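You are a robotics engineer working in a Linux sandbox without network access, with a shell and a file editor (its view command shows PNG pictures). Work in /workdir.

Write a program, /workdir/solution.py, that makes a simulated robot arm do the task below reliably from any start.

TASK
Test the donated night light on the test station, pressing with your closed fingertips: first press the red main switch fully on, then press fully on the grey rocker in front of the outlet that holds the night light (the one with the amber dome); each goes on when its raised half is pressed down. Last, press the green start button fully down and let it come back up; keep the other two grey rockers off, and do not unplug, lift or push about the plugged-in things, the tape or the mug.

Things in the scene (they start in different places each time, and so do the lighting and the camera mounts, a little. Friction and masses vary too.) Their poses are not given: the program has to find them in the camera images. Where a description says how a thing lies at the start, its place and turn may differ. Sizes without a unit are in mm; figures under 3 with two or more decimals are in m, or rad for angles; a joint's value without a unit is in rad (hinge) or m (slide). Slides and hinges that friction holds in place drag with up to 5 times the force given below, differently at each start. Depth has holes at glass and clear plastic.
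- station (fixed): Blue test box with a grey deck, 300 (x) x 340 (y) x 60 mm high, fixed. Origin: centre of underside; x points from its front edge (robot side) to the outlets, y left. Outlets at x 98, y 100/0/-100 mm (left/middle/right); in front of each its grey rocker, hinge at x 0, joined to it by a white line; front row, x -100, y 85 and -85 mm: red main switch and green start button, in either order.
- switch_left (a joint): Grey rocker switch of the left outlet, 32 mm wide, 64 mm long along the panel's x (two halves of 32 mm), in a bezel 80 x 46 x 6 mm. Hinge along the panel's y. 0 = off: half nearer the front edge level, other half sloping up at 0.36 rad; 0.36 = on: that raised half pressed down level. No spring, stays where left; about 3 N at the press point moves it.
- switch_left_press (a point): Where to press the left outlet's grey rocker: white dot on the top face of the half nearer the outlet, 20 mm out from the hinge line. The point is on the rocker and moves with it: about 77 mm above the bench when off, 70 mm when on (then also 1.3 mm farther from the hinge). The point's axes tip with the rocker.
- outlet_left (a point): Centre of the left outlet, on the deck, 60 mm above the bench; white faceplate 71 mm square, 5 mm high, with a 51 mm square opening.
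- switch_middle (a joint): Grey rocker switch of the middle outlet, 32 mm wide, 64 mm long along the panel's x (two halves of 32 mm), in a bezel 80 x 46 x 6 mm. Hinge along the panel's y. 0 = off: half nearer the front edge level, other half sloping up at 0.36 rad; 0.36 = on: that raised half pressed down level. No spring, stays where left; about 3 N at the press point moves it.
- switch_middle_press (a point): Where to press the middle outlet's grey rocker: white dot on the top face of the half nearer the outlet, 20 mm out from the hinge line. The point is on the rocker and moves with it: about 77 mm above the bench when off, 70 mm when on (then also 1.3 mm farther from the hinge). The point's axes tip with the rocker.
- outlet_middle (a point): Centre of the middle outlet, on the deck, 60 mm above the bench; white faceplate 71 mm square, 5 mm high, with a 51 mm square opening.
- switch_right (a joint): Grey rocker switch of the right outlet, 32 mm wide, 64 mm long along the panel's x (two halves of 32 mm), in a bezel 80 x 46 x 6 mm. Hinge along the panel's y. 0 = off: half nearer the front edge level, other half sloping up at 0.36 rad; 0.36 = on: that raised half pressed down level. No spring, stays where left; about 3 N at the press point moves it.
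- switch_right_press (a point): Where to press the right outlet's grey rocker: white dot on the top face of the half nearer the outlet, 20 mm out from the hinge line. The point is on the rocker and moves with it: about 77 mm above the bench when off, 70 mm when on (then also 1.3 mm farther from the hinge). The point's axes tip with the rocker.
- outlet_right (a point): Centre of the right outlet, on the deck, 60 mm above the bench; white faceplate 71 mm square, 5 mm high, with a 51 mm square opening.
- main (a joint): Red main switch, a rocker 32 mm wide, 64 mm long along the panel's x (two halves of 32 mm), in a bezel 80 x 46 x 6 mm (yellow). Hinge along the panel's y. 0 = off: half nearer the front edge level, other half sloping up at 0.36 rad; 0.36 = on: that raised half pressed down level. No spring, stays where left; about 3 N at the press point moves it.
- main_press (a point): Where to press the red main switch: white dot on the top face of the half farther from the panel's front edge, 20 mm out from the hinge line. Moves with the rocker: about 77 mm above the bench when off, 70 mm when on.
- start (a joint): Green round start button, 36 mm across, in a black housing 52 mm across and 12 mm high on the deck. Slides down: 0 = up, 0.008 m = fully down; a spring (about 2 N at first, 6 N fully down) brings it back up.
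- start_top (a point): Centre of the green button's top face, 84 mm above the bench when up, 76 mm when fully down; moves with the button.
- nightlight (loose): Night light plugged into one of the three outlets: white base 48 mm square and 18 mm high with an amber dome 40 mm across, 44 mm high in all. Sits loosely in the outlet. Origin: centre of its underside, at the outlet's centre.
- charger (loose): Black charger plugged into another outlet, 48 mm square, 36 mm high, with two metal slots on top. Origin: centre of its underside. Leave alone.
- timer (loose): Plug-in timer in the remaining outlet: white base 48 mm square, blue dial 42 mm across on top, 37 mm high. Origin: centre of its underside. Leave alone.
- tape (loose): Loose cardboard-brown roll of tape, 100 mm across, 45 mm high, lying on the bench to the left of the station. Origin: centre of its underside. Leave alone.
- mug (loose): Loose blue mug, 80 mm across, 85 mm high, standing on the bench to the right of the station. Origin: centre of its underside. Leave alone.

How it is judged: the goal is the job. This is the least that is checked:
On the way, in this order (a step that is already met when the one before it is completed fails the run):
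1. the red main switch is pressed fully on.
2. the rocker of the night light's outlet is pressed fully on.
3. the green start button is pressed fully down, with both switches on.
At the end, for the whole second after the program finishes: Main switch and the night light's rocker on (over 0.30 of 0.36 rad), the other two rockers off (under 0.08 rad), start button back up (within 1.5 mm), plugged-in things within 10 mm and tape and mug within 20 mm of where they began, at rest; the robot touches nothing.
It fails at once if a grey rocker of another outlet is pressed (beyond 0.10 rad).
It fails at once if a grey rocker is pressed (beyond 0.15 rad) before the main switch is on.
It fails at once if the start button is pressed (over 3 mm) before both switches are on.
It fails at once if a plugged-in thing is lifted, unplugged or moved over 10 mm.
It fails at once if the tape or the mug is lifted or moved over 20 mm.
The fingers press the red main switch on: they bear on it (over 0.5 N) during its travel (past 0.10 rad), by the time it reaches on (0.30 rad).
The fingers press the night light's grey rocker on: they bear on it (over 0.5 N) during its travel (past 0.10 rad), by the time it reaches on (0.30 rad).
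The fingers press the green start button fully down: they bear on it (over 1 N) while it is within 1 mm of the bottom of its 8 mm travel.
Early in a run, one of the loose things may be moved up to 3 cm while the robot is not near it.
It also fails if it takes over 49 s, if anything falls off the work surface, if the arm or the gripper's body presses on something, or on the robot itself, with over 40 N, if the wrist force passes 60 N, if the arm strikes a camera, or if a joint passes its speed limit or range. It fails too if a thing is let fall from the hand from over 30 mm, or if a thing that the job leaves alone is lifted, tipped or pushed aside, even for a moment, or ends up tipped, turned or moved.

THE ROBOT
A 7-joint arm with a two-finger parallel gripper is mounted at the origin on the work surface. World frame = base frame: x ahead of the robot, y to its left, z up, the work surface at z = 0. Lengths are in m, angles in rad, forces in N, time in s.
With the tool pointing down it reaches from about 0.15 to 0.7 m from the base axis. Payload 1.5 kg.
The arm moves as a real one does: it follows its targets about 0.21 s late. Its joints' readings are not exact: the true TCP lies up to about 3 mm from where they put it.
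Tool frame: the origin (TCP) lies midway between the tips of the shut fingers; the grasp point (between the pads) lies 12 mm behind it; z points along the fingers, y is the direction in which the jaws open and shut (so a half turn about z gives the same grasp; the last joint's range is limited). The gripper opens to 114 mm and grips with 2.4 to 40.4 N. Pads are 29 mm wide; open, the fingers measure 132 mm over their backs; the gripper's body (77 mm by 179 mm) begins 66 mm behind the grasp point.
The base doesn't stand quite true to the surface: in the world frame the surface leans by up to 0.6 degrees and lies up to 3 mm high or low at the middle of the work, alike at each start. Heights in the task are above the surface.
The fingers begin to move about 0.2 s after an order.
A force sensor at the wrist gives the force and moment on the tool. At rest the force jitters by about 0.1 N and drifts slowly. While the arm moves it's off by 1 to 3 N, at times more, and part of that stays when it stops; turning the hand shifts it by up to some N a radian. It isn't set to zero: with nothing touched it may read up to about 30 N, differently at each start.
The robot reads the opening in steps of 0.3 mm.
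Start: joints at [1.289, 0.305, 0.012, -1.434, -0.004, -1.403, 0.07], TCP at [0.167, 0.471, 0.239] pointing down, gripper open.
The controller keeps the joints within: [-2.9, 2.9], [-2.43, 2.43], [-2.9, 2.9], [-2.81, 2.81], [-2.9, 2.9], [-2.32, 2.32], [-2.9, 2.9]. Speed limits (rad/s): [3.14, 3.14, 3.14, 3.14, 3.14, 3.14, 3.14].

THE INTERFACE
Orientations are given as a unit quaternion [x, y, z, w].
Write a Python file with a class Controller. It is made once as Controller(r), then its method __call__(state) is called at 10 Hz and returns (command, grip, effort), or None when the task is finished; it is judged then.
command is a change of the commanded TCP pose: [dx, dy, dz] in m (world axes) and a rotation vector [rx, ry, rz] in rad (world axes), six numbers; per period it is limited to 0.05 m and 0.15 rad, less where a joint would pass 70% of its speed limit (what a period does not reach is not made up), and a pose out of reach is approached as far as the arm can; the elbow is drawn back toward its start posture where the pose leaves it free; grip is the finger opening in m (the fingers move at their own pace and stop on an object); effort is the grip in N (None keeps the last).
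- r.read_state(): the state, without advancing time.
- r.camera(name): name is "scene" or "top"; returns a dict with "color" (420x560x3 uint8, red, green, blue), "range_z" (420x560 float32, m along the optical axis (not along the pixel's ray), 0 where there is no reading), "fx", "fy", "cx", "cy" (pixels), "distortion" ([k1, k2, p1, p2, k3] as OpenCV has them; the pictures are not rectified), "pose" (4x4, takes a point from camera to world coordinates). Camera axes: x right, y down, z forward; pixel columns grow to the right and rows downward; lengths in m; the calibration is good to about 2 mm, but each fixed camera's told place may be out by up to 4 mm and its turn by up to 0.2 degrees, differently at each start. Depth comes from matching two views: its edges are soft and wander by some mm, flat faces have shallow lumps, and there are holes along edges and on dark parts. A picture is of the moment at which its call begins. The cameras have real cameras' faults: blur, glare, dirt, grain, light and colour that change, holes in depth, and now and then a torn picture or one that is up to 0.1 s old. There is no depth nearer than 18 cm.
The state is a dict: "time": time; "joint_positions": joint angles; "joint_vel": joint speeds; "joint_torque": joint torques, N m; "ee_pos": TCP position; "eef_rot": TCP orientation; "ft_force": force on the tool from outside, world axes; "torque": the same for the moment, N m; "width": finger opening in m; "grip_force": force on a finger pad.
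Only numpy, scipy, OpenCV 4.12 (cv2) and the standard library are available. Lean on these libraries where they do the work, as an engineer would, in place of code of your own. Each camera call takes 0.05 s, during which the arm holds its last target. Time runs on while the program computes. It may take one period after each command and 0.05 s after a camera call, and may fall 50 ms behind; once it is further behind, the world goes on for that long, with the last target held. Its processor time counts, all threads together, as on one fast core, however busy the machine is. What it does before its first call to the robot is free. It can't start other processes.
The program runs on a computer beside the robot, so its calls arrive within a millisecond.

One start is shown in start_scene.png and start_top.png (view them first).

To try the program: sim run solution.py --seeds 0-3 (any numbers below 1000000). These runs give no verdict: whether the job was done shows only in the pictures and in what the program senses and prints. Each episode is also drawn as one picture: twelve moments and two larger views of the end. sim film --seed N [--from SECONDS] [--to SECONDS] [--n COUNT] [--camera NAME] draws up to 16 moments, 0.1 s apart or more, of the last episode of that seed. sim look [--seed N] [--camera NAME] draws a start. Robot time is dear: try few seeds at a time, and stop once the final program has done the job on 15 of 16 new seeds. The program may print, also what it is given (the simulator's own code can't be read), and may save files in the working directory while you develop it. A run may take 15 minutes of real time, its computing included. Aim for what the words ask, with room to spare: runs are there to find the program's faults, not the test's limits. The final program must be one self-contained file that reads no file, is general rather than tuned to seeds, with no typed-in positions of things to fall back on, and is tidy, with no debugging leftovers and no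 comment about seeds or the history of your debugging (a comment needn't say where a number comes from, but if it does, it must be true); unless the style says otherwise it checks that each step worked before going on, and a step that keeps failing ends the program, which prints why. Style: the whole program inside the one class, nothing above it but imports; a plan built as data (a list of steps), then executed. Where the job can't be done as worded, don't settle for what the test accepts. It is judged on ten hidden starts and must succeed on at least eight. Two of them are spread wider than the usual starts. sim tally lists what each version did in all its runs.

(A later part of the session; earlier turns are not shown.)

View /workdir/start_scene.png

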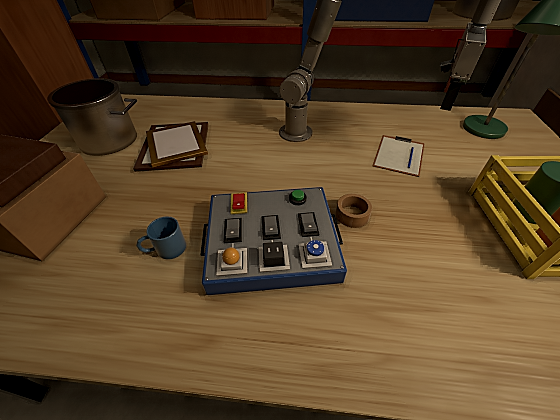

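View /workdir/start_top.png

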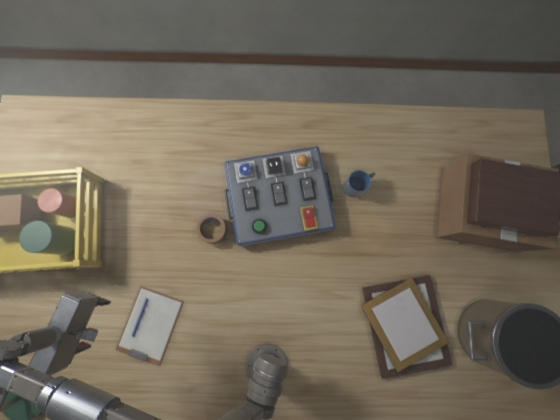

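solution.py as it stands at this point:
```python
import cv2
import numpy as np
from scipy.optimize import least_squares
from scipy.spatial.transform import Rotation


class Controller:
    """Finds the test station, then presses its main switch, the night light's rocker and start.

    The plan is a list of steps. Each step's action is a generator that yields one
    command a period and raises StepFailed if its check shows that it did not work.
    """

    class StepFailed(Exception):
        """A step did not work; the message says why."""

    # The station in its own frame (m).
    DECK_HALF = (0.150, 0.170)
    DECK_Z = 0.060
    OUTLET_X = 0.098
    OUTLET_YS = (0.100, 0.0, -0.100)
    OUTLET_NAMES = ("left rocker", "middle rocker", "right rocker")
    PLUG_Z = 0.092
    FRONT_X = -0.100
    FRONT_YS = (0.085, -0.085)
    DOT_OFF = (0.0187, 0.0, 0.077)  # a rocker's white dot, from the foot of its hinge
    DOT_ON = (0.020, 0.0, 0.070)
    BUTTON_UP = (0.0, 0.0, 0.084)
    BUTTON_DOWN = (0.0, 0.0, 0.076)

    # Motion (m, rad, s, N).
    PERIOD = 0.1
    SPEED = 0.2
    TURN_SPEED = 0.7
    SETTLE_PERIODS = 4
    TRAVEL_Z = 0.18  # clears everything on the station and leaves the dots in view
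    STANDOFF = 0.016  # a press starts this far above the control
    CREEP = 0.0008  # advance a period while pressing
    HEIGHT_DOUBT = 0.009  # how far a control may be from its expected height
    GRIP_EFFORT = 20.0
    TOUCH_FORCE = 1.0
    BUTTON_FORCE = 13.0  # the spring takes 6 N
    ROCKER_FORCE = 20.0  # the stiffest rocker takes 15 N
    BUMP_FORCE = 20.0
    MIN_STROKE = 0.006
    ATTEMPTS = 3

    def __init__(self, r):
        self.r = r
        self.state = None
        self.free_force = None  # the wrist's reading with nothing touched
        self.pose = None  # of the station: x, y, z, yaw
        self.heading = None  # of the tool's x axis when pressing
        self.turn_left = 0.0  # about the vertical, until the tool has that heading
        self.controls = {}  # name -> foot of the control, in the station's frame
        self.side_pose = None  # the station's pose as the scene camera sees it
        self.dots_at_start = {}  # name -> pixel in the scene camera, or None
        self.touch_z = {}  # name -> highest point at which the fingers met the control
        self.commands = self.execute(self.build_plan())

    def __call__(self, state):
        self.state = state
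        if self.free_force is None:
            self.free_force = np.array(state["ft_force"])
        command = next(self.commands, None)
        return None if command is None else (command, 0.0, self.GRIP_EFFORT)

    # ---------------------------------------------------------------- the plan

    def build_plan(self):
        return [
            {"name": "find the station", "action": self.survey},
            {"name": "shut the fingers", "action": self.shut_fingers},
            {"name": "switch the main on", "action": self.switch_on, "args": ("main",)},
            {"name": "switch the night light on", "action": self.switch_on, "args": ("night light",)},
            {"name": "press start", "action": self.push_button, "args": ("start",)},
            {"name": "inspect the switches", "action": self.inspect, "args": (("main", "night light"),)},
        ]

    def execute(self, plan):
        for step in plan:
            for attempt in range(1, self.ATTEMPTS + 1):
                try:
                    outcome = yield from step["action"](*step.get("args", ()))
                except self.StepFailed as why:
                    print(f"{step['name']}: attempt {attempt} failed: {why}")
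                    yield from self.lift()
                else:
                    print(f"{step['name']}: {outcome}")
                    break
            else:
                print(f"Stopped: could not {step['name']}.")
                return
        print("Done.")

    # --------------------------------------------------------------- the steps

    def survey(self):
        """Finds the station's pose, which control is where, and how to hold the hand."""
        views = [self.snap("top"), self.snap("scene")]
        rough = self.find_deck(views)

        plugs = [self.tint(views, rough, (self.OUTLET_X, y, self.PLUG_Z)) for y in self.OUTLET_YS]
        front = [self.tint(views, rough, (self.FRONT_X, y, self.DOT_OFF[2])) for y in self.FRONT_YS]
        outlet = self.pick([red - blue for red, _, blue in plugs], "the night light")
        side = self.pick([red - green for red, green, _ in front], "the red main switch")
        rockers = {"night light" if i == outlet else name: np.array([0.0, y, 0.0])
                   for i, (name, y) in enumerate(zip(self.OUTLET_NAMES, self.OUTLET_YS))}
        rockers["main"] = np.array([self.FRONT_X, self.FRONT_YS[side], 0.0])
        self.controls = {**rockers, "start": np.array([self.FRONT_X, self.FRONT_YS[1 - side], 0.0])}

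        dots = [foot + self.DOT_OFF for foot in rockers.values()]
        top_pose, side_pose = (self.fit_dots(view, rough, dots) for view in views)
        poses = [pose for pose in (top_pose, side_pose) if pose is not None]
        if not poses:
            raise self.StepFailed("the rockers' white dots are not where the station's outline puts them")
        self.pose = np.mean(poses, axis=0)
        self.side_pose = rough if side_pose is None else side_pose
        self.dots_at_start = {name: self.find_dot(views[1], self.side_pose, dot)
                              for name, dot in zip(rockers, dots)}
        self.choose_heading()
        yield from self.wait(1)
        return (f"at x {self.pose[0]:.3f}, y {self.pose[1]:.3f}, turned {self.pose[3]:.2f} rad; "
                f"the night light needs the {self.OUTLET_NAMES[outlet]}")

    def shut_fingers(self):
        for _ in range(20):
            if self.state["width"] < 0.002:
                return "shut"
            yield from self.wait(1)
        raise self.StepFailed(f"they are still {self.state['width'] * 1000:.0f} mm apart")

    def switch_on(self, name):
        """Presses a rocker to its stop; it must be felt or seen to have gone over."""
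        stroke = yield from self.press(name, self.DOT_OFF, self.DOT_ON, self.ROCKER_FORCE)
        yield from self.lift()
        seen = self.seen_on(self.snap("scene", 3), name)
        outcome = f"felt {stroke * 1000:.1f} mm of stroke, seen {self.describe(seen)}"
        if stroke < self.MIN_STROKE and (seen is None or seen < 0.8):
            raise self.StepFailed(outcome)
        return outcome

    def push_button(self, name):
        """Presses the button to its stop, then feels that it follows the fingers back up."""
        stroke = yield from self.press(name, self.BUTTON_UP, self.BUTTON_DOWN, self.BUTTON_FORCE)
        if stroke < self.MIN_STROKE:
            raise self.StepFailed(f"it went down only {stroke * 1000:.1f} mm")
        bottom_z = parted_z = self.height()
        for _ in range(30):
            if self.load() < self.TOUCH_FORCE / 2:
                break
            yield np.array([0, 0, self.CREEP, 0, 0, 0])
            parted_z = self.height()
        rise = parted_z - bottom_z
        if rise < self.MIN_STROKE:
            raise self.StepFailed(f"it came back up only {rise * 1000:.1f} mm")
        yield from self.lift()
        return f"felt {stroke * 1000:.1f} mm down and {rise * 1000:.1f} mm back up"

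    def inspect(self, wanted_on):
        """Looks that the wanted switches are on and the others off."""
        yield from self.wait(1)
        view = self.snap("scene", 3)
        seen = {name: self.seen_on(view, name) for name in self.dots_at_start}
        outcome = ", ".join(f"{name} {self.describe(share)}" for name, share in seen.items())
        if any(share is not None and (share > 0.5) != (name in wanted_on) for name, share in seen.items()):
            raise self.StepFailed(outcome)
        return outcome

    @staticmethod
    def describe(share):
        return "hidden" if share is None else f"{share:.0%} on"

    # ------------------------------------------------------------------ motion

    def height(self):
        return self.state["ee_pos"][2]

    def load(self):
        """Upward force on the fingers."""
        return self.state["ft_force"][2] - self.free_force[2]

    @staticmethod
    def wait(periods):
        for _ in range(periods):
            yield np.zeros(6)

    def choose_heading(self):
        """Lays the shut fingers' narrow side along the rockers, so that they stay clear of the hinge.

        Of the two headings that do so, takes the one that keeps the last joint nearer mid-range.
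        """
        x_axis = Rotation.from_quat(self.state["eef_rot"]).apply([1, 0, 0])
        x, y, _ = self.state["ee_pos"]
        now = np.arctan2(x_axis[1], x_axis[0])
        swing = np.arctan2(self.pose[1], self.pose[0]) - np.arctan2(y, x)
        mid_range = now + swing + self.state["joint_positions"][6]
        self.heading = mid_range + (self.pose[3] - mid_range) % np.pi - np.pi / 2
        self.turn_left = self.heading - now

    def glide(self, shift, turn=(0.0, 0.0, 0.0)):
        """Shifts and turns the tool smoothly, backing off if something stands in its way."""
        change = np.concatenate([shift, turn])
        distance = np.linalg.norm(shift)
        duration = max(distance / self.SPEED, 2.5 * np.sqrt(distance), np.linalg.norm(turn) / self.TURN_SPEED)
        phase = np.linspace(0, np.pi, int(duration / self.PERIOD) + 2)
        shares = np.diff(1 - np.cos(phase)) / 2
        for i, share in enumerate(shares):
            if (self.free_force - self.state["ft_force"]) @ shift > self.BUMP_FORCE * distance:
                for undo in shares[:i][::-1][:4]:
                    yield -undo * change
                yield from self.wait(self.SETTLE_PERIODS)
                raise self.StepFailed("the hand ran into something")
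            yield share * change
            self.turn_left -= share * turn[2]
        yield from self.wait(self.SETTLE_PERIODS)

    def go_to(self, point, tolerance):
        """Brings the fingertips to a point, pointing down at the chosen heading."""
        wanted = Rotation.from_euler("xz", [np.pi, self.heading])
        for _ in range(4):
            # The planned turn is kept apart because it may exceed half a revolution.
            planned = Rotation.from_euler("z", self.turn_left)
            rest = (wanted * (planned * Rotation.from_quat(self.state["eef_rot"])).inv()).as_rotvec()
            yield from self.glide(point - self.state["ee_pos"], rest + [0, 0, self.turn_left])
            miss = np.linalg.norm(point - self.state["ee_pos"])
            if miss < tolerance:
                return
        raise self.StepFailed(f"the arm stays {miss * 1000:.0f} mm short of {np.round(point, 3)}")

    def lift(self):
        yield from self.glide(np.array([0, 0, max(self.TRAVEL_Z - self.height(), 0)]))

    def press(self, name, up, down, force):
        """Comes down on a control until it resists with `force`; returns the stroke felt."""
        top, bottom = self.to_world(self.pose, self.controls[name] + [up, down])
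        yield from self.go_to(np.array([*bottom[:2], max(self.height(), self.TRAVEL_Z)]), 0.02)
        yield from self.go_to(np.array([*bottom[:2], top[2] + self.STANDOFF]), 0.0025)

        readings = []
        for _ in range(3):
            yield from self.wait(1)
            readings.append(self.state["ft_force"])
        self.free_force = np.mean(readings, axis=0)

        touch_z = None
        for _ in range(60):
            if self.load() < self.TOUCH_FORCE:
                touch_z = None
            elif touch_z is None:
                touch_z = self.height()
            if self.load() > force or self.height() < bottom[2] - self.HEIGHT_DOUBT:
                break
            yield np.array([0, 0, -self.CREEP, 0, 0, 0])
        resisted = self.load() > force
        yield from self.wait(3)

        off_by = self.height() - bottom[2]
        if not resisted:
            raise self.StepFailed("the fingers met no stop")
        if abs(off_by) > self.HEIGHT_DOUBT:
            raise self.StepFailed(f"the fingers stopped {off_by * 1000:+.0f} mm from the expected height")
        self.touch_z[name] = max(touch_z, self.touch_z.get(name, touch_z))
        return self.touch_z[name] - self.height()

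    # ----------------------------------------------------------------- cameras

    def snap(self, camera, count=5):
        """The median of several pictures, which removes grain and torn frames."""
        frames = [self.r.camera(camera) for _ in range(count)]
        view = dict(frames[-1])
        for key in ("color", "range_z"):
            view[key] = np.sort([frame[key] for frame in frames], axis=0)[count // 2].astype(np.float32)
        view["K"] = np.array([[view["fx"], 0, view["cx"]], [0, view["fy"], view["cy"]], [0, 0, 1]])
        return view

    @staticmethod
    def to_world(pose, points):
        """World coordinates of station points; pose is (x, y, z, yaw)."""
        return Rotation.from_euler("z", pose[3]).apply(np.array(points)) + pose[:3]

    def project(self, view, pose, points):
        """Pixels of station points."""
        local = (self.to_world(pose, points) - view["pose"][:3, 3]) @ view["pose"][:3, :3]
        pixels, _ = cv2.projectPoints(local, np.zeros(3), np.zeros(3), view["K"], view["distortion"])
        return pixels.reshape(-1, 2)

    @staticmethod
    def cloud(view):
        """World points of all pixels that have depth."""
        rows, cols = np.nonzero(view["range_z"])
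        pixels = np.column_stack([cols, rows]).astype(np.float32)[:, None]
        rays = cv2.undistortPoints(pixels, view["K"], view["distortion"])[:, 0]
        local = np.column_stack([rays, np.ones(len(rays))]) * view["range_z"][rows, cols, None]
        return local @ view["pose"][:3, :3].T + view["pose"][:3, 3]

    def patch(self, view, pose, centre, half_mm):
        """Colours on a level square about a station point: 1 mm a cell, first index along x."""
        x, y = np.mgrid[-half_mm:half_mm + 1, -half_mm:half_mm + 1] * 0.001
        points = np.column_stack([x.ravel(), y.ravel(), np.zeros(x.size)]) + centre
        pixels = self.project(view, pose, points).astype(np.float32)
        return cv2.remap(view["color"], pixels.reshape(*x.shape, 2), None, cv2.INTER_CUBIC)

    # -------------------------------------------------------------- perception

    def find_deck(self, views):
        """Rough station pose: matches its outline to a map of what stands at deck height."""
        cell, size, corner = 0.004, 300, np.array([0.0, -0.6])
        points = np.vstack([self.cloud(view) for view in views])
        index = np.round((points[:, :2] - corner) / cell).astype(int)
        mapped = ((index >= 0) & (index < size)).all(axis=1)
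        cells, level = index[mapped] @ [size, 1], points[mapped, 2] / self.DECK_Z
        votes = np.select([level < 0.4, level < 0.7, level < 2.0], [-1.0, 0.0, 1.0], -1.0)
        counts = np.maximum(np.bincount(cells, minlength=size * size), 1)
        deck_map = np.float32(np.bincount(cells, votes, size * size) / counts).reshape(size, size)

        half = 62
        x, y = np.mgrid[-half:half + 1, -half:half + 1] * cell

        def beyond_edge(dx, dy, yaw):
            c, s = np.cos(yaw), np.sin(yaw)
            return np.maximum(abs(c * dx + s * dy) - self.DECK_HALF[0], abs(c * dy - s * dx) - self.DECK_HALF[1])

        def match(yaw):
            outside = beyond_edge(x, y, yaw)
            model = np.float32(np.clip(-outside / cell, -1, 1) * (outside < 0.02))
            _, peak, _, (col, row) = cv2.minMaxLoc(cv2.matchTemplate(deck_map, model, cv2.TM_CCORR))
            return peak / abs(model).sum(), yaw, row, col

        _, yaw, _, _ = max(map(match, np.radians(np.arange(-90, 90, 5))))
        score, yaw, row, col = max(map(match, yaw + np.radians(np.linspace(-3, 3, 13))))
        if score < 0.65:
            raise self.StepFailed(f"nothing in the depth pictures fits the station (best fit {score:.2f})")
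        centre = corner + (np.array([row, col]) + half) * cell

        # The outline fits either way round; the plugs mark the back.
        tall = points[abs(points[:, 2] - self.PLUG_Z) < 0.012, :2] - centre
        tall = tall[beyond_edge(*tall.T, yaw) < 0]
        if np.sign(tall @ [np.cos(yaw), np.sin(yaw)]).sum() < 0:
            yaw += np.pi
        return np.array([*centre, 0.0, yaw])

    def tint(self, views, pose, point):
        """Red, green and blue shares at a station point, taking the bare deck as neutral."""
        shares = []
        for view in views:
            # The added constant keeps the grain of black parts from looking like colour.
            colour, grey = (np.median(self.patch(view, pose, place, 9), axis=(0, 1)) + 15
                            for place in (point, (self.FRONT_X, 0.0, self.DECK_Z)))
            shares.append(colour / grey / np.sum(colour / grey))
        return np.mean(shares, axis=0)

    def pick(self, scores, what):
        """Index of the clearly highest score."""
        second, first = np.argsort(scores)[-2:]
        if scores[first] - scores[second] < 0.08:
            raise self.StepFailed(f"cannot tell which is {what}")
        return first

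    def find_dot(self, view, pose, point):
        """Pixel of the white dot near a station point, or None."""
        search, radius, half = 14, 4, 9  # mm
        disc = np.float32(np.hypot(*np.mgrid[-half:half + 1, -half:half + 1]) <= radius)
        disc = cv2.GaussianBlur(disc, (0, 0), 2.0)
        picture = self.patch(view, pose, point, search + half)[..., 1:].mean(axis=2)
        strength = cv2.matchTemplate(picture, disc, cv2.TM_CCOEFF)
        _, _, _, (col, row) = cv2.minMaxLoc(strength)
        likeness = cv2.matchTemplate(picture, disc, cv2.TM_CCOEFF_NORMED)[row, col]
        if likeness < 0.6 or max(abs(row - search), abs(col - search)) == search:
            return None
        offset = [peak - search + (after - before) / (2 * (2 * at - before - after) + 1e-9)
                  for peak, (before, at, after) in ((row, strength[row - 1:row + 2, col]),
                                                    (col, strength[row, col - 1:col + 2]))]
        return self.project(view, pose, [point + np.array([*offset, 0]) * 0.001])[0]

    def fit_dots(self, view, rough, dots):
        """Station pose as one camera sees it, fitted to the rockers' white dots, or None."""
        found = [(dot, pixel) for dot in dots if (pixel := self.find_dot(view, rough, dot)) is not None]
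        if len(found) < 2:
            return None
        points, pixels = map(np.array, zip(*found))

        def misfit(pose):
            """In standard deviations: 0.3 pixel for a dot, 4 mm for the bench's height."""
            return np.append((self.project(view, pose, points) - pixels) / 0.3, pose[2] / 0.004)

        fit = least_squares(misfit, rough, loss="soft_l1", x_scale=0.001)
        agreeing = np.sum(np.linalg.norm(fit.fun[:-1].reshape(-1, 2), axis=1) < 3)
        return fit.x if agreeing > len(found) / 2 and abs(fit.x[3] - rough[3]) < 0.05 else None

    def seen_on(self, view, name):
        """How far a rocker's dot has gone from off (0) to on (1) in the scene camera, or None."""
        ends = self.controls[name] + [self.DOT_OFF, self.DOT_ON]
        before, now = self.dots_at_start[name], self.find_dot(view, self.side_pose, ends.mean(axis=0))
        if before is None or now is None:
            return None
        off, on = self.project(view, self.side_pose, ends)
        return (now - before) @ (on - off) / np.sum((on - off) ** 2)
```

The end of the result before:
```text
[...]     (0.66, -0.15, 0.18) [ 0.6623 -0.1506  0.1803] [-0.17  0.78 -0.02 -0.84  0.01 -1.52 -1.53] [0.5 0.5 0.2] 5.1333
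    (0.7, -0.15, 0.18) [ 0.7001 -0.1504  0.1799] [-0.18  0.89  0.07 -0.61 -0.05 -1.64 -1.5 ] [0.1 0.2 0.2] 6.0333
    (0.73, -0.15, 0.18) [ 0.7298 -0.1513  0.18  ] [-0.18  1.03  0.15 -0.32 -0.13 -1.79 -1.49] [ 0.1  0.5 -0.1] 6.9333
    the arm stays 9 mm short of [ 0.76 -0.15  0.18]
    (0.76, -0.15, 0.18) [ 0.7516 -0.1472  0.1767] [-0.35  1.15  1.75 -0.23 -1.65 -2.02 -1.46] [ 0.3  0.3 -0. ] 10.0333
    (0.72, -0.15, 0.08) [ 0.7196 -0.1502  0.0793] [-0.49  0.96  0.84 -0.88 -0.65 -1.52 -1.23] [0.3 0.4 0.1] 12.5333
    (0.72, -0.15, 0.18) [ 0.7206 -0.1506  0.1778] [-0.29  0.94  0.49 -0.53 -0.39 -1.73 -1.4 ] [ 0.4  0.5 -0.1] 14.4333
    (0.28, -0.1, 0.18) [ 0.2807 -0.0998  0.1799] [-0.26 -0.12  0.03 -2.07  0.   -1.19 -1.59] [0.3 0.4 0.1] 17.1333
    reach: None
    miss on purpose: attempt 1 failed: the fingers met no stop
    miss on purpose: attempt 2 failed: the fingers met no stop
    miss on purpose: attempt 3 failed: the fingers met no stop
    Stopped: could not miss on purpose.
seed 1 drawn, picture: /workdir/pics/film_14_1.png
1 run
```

```bash
cd /workdir; python3 - <<'E'
s=open('solution.py').read()
s=s.replace('''def glide(self, shift, turn=(0.0, 0.0, 0.0)):
        """Shifts and turns the tool smoothly, backing off if something stands in its way."""''','''def glide(self, shift, turn=(0.0, 0.0, 0.0), guarded=True):
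        """Shifts and turns the tool smoothly; if guarded, backs off when something is in its way."""''')
s=s.replace("if (self.free_force - self.state[\"ft_force\"]) @ shift >","if guarded and (self.free_force - self.state[\"ft_force\"]) @ shift >")
s=s.replace("max(self.TRAVEL_Z - self.height(), 0)]))","max(self.TRAVEL_Z - self.height(), 0)]), guarded=False)")
open('solution.py','w').write(s)
E
sim run solution.py --seeds 100-107 | grep -v -e 'shut the' -e drawn -e printed:
```

```text
seed 100: ran (32.71 s, 0.16 s of it while the program computed)
  peaks (forces smoothed over 0.04 s; joint_speed as a share of its limit): {'wrist_N': 26.22, 'joint_speed': 0.21}
    find the station: at x 0.547, y -0.026, turned -0.45 rad; the night light needs the right rocker
    switch the main on: felt 10.8 mm of stroke, seen 95% on
    switch the night light on: felt 10.0 mm of stroke, seen 94% on
    press start: felt 8.1 mm down and 8.4 mm back up
    inspect the switches: left rocker 0% on, middle rocker -0% on, night light 96% on, main 93% on
    Done.
seed 101: ran (33.19 s, 0.14 s of it while the program computed)
  peaks (forces smoothed over 0.04 s; joint_speed as a share of its limit): {'wrist_N': 29.71, 'joint_speed': 0.3}
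    find the station: at x 0.524, y -0.130, turned -0.37 rad; the night light needs the right rocker
    switch the main on: felt 10.3 mm of stroke, seen 91% on
    switch the night light on: felt 10.0 mm of stroke, seen 76% on
    press start: felt 8.3 mm down and 8.5 mm back up
    inspect the switches: left rocker 0% on, middle rocker 2% on, night light 79% on, main 91% on
    Done.
seed 102: ran (34.02 s, 0.17 s of it while the program computed)
  peaks (forces smoothed over 0.04 s; joint_speed as a share of its limit): {'wrist_N': 24.75, 'joint_speed': 0.29}
    find the station: at x 0.601, y -0.030, turned -0.17 rad; the night light needs the left rocker
    switch the main on: felt 10.3 mm of stroke, seen 97% on
    switch the night light on: felt 10.4 mm of stroke, seen 87% on
    press start: felt 8.0 mm down and 8.8 mm back up
    inspect the switches: night light 87% on, middle rocker -0% on, right rocker -4% on, main 97% on
    Done.
seed 103: ran (33.32 s, 0.17 s of it while the program computed)
  peaks (forces smoothed over 0.04 s; joint_speed as a share of its limit): {'wrist_N': 26.42, 'joint_speed': 0.19}
    find the station: at x 0.547, y 0.028, turned 0.25 rad; the night light needs the right rocker
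    switch the main on: felt 9.5 mm of stroke, seen 92% on
    switch the night light on: felt 9.8 mm of stroke, seen 96% on
    press start: felt 7.9 mm down and 8.4 mm back up
    inspect the switches: left rocker -2% on, middle rocker -1% on, night light 97% on, main 93% on
    Done.
seed 104: ran (32.58 s, 0.13 s of it while the program computed)
  peaks (forces smoothed over 0.04 s; joint_speed as a share of its limit): {'wrist_N': 24.78, 'joint_speed': 0.26}
    find the station: at x 0.598, y 0.013, turned -0.38 rad; the night light needs the left rocker
    switch the main on: felt 9.4 mm of stroke, seen 89% on
    switch the night light on: felt 9.7 mm of stroke, seen 87% on
    press start: felt 8.2 mm down and 8.7 mm back up
    inspect the switches: night light 87% on, middle rocker -0% on, right rocker -1% on, main 89% on
    Done.
seed 105: ran (33.2 s, 0.15 s of it while the program computed)
  peaks (forces smoothed over 0.04 s; joint_speed as a share of its limit): {'wrist_N': 25.82, 'joint_speed': 0.33}
    find the station: at x 0.540, y 0.165, turned 0.15 rad; the night light needs the middle rocker
    switch the main on: felt 10.2 mm of stroke, seen 88% on
    switch the night light on: felt 10.7 mm of stroke, seen 94% on
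    press start: felt 8.1 mm down and 8.5 mm back up
    inspect the switches: left rocker 0% on, night light 94% on, right rocker -2% on, main 91% on
    Done.
seed 106: ran (33.1 s, 0.15 s of it while the program computed)
  peaks (forces smoothed over 0.04 s; joint_speed as a share of its limit): {'wrist_N': 25.26, 'joint_speed': 0.27}
    find the station: at x 0.596, y -0.071, turned -0.19 rad; the night light needs the middle rocker
    switch the main on: felt 9.6 mm of stroke, seen 92% on
    switch the night light on: felt 9.6 mm of stroke, seen 89% on
    press start: felt 8.0 mm down and 8.5 mm back up
    inspect the switches: left rocker 1% on, night light 90% on, right rocker 0% on, main 91% on
    Done.
seed 107: ran (32.98 s, 0.13 s of it while the program computed)
  peaks (forces smoothed over 0.04 s; joint_speed as a share of its limit): {'wrist_N': 26.91, 'joint_speed': 0.31}
    find the station: at x 0.591, y -0.044, turned -0.13 rad; the night light needs the right rocker
    switch the main on: felt 10.9 mm of stroke, seen 102% on
    switch the night light on: felt 11.0 mm of stroke, seen 83% on
    press start: felt 8.2 mm down and 8.5 mm back up
    inspect the switches: left rocker hidden, middle rocker -0% on, night light 83% on, main 102% on
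    Done.
8 run
```

```bash
cd /workdir; sed 's/^class Controller:/class Base:/' solution.py > again.py; cat >> again.py <<'E'

class Controller(Base):
    def build_plan(self):
        p=super().build_plan()
        return p[:4]+[{"name":"again","action":self.again}]
    def snap(self,c,n=5):
        v=super().snap(c,n)
        if c=='scene': self.__dict__.setdefault('vs',[]).append(v)
        return v
    def again(self):
        self.touch_z.clear()
        s=yield from self.press('night light',self.DOT_OFF,self.DOT_ON,20)
        print('stop z',self.height())
        yield from self.lift()
        v=self.snap('scene')
        ims=[np.hstack([self.patch(w,self.side_pose,self.controls[n]+[0,0,.07],50)[::-1,::-1,::-1] for n in self.dots_at_start]) for w in(self.vs[0],self.vs[-2],v)]
        cv2.imwrite('o.png',cv2.resize(np.clip(np.vstack(ims),0,255).astype(np.uint8),None,fx=3,fy=3))
        return s*1000,self.seen_on(v,'night light')
E
sim run again.py --seeds 101
```

View /workdir/o.png

```text
seed 101: ran (30.97 s, 0.22 s of it while the program computed)
  peaks (forces smoothed over 0.04 s; joint_speed as a share of its limit): {'wrist_N': 29.71, 'joint_speed': 0.3}
  printed:
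    find the station: at x 0.524, y -0.130, turned -0.37 rad; the night light needs the right rocker
    shut the fingers: shut
    switch the main on: felt 10.3 mm of stroke, seen 91% on
    switch the night light on: felt 10.0 mm of stroke, seen 76% on
    stop z 0.06942050047842857
    again: (np.float64(0.3535851185866856), np.float64(0.7613049258807405))
    Done.
seed 101 drawn, picture: /workdir/pics/film_23_101.png
1 run
```

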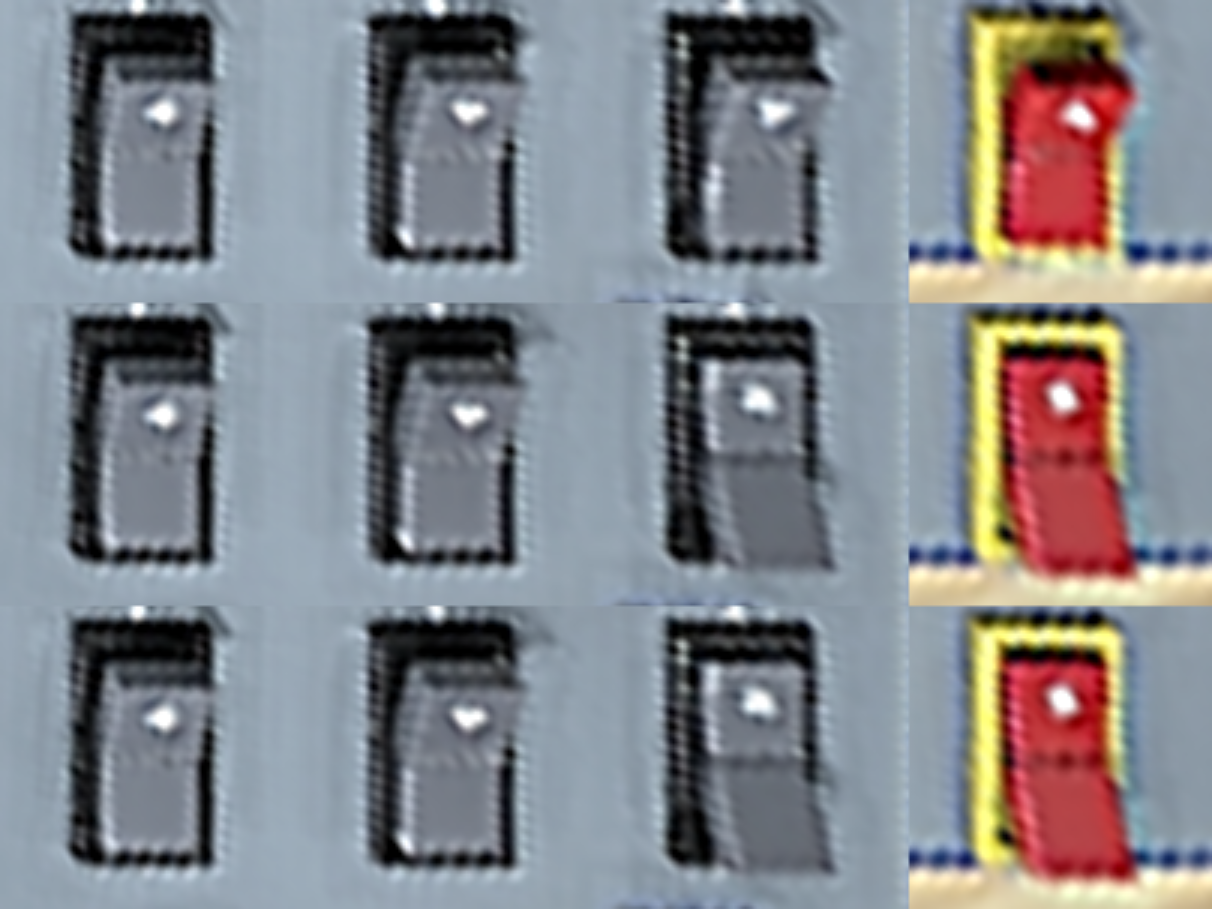

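```bash
cd /workdir; sim run solution.py --seeds 7000-7007 | grep -v -e 'shut the' -e printed: ; sim tally
```

```text
seed 7000: ran (32.11 s, 0.16 s of it while the program computed)
  peaks (forces smoothed over 0.04 s; joint_speed as a share of its limit): {'wrist_N': 24.8, 'joint_speed': 0.24}
    find the station: at x 0.555, y 0.005, turned -0.29 rad; the night light needs the middle rocker
    switch the main on: felt 10.5 mm of stroke, seen 89% on
    switch the night light on: felt 10.3 mm of stroke, seen 87% on
    press start: felt 8.3 mm down and 9.0 mm back up
    inspect the switches: left rocker -1% on, night light 87% on, right rocker 0% on, main 90% on
    Done.
seed 7001: ran (33.22 s, 0.17 s of it while the program computed)
  peaks (forces smoothed over 0.04 s; joint_speed as a share of its limit): {'wrist_N': 26.26, 'joint_speed': 0.31}
    find the station: at x 0.595, y 0.067, turned 0.05 rad; the night light needs the middle rocker
    switch the main on: felt 9.9 mm of stroke, seen 93% on
    switch the night light on: felt 9.9 mm of stroke, seen hidden
    press start: felt 8.2 mm down and 8.5 mm back up
    inspect the switches: left rocker hidden, night light hidden, right rocker hidden, main 92% on
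    Done.
seed 7002: ran (33.12 s, 0.17 s of it while the program computed)
  peaks (forces smoothed over 0.04 s; joint_speed as a share of its limit): {'wrist_N': 27.3, 'joint_speed': 0.29}
    find the station: at x 0.597, y 0.010, turned -0.15 rad; the night light needs the right rocker
    switch the main on: felt 8.6 mm of stroke, seen 85% on
    switch the night light on: felt 9.1 mm of stroke, seen 90% on
    press start: felt 8.2 mm down and 8.4 mm back up
    inspect the switches: left rocker -0% on, middle rocker -4% on, night light 92% on, main 85% on
    Done.
seed 7003: ran (34.82 s, 0.17 s of it while the program computed)
  peaks (forces smoothed over 0.04 s; joint_speed as a share of its limit): {'wrist_N': 27.42, 'joint_speed': 0.3}
    find the station: at x 0.526, y -0.195, turned -0.52 rad; the night light needs the middle rocker
    switch the main on: felt 10.3 mm of stroke, seen 102% on
    switch the night light on: felt 10.6 mm of stroke, seen 96% on
    press start: felt 7.9 mm down and 8.9 mm back up
    inspect the switches: left rocker -0% on, night light 96% on, right rocker 0% on, main 101% on
    Done.
seed 7004: ran (33.7 s, 0.15 s of it while the program computed)
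  peaks (forces smoothed over 0.04 s; joint_speed as a share of its limit): {'wrist_N': 27.36, 'joint_speed': 0.31}
    find the station: at x 0.611, y -0.005, turned 0.00 rad; the night light needs the middle rocker
    switch the main on: felt 10.0 mm of stroke, seen 82% on
    switch the night light on: felt 10.3 mm of stroke, seen 84% on
    press start: felt 7.9 mm down and 8.8 mm back up
    inspect the switches: left rocker -0% on, night light 84% on, right rocker -11% on, main 82% on
    Done.
seed 7005: ran (31.8 s, 0.15 s of it while the program computed)
  peaks (forces smoothed over 0.04 s; joint_speed as a share of its limit): {'wrist_N': 24.31, 'joint_speed': 0.34}
    find the station: at x 0.564, y 0.192, turned 0.17 rad; the night light needs the middle rocker
    switch the main on: felt 10.0 mm of stroke, seen 95% on
    switch the night light on: felt 10.0 mm of stroke, seen 78% on
    press start: felt 8.1 mm down and 8.6 mm back up
    inspect the switches: left rocker -3% on, night light 79% on, right rocker -1% on, main 95% on
    Done.
seed 7006: ran (34.41 s, 0.16 s of it while the program computed)
  peaks (forces smoothed over 0.04 s; joint_speed as a share of its limit): {'wrist_N': 28.24, 'joint_speed': 0.2}
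    find the station: at x 0.576, y -0.016, turned 0.33 rad; the night light needs the left rocker
    switch the main on: felt 9.9 mm of stroke, seen 90% on
    switch the night light on: felt 10.5 mm of stroke, seen 93% on
    press start: felt 8.3 mm down and 8.5 mm back up
    inspect the switches: night light 93% on, middle rocker -2% on, right rocker -0% on, main 90% on
    Done.
seed 7007: ran (33.06 s, 0.11 s of it while the program computed)
  peaks (forces smoothed over 0.04 s; joint_speed as a share of its limit): {'wrist_N': 26.06, 'joint_speed': 0.33}
    find the station: at x 0.576, y 0.144, turned 0.18 rad; the night light needs the middle rocker
    switch the main on: felt 9.5 mm of stroke, seen 93% on
    switch the night light on: felt 9.5 mm of stroke, seen 95% on
    press start: felt 8.3 mm down and 8.6 mm back up
    inspect the switches: left rocker -0% on, night light 96% on, right rocker 2% on, main 94% on
    Done.
seed 7000 drawn, picture: /workdir/pics/film_31_7000.png
seed 7001 drawn, picture: /workdir/pics/film_31_7001.png
seed 7002 drawn, picture: /workdir/pics/film_31_7002.png
seed 7003 drawn, picture: /workdir/pics/film_31_7003.png
seed 7004 drawn, picture: /workdir/pics/film_31_7004.png
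seed 7005 drawn, picture: /workdir/pics/film_31_7005.png
seed 7006 drawn, picture: /workdir/pics/film_31_7006.png
seed 7007 drawn, picture: /workdir/pics/film_31_7007.png
8 run
version 1, cap.py: 8 runs, on seeds 0-7; peak wrist force 0 N, highest fall 0 mm, largest shift of a thing to be left alone 0 mm
version 2, probe.py: 1 runs, on seeds 0; peak wrist force 24 N, highest fall 0 mm, largest shift of a thing to be left alone 0 mm
version 3, solution.py: 4 runs, on seeds 1-4; peak wrist force 28 N, highest fall 0 mm, largest shift of a thing to be left alone 0 mm
version 4, reach.py: 1 runs, on seeds 1; peak wrist force 7 N, highest fall 0 mm, largest shift of a thing to be left alone 0 mm
version 5, solution.py as it stands: 16 runs, on seeds 100-107,7000-7007; peak wrist force 30 N, highest fall 0 mm, largest shift of a thing to be left alone 0 mm
version 6, again.py: 1 runs, on seeds 101; peak wrist force 30 N, highest fall 0 mm, largest shift of a thing to be left alone 0 mm
```

```bash
cd /workdir; python3 -c "
import cv2
i=cv2.imread('pics/film_31_7001.png');h,w=i.shape[:2]
cv2.imwrite('o.png',np:=cv2.resize(i[760:1060,740:1100],None,fx=3.5,fy=3.5,interpolation=cv2.INTER_CUBIC))"; head -8 solution.py; grep -nE 'dbg|seed|open\(' solution.py; rm -f again.py reach.py probe.py probe.pkl perc.py v2.py off.py cap.py view.py
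```

View /workdir/o.png

View /workdir/pics/film_31_7001.png

```text
import cv2
import numpy as np
from scipy.optimize import least_squares
from scipy.spatial.transform import Rotation


class Controller:
    """Finds the test station, then presses its main switch, the night light's rocker and start.
```

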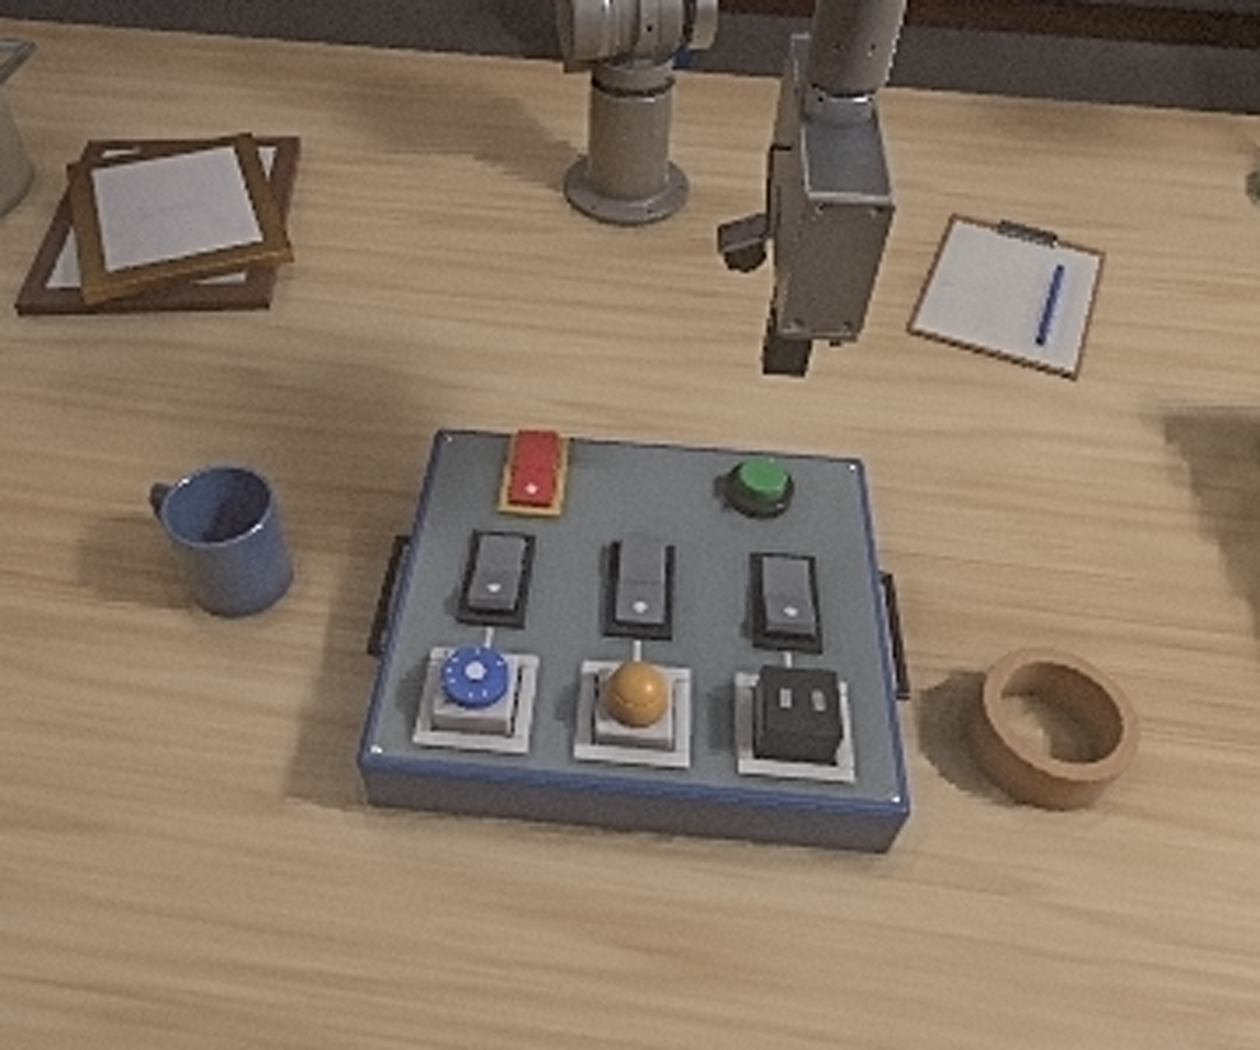

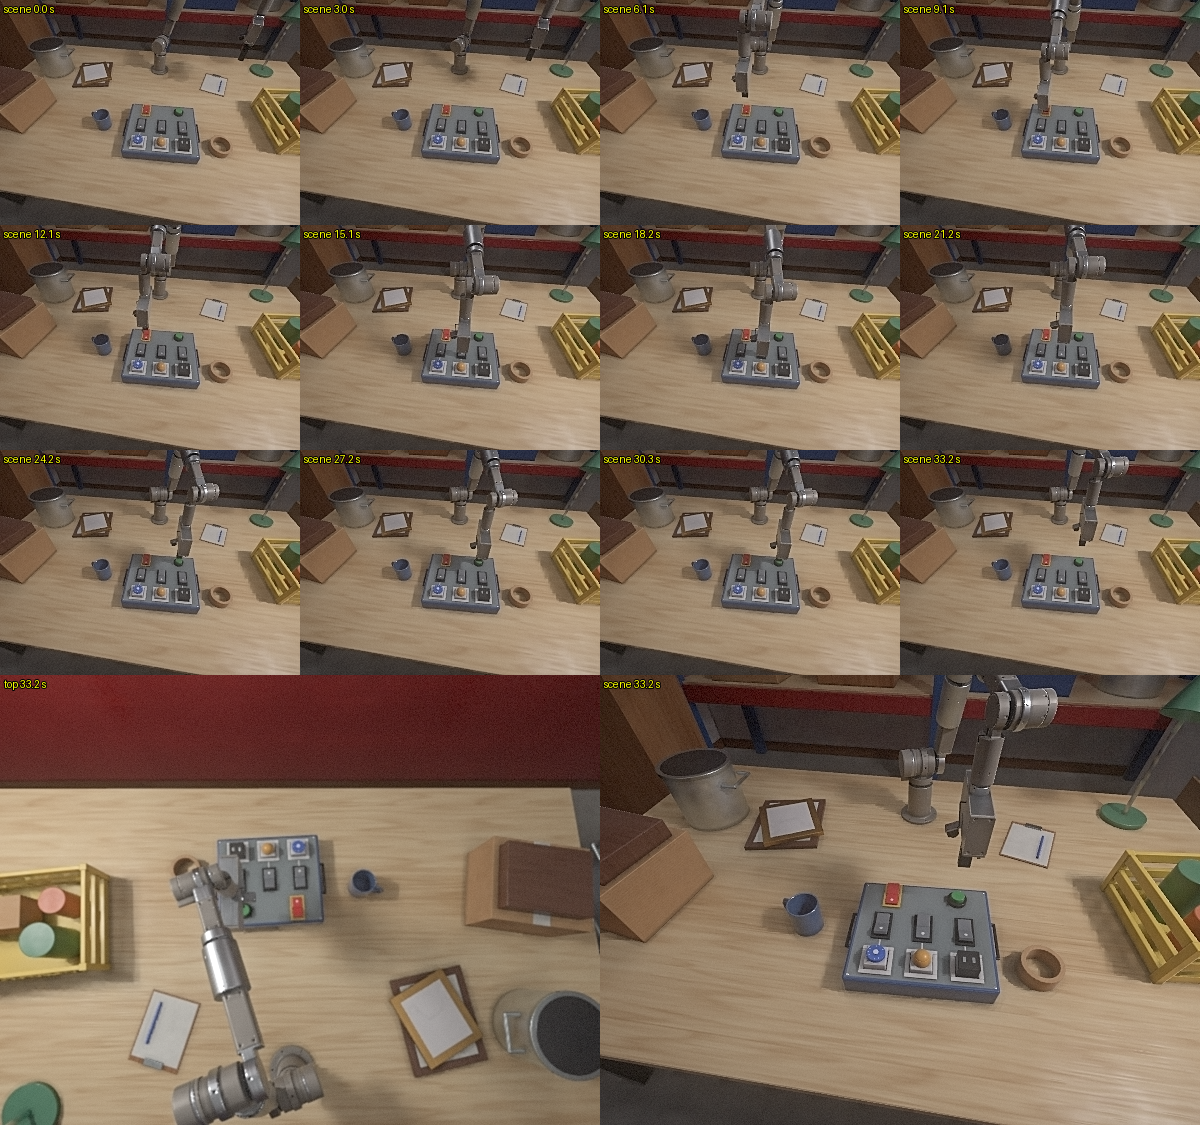

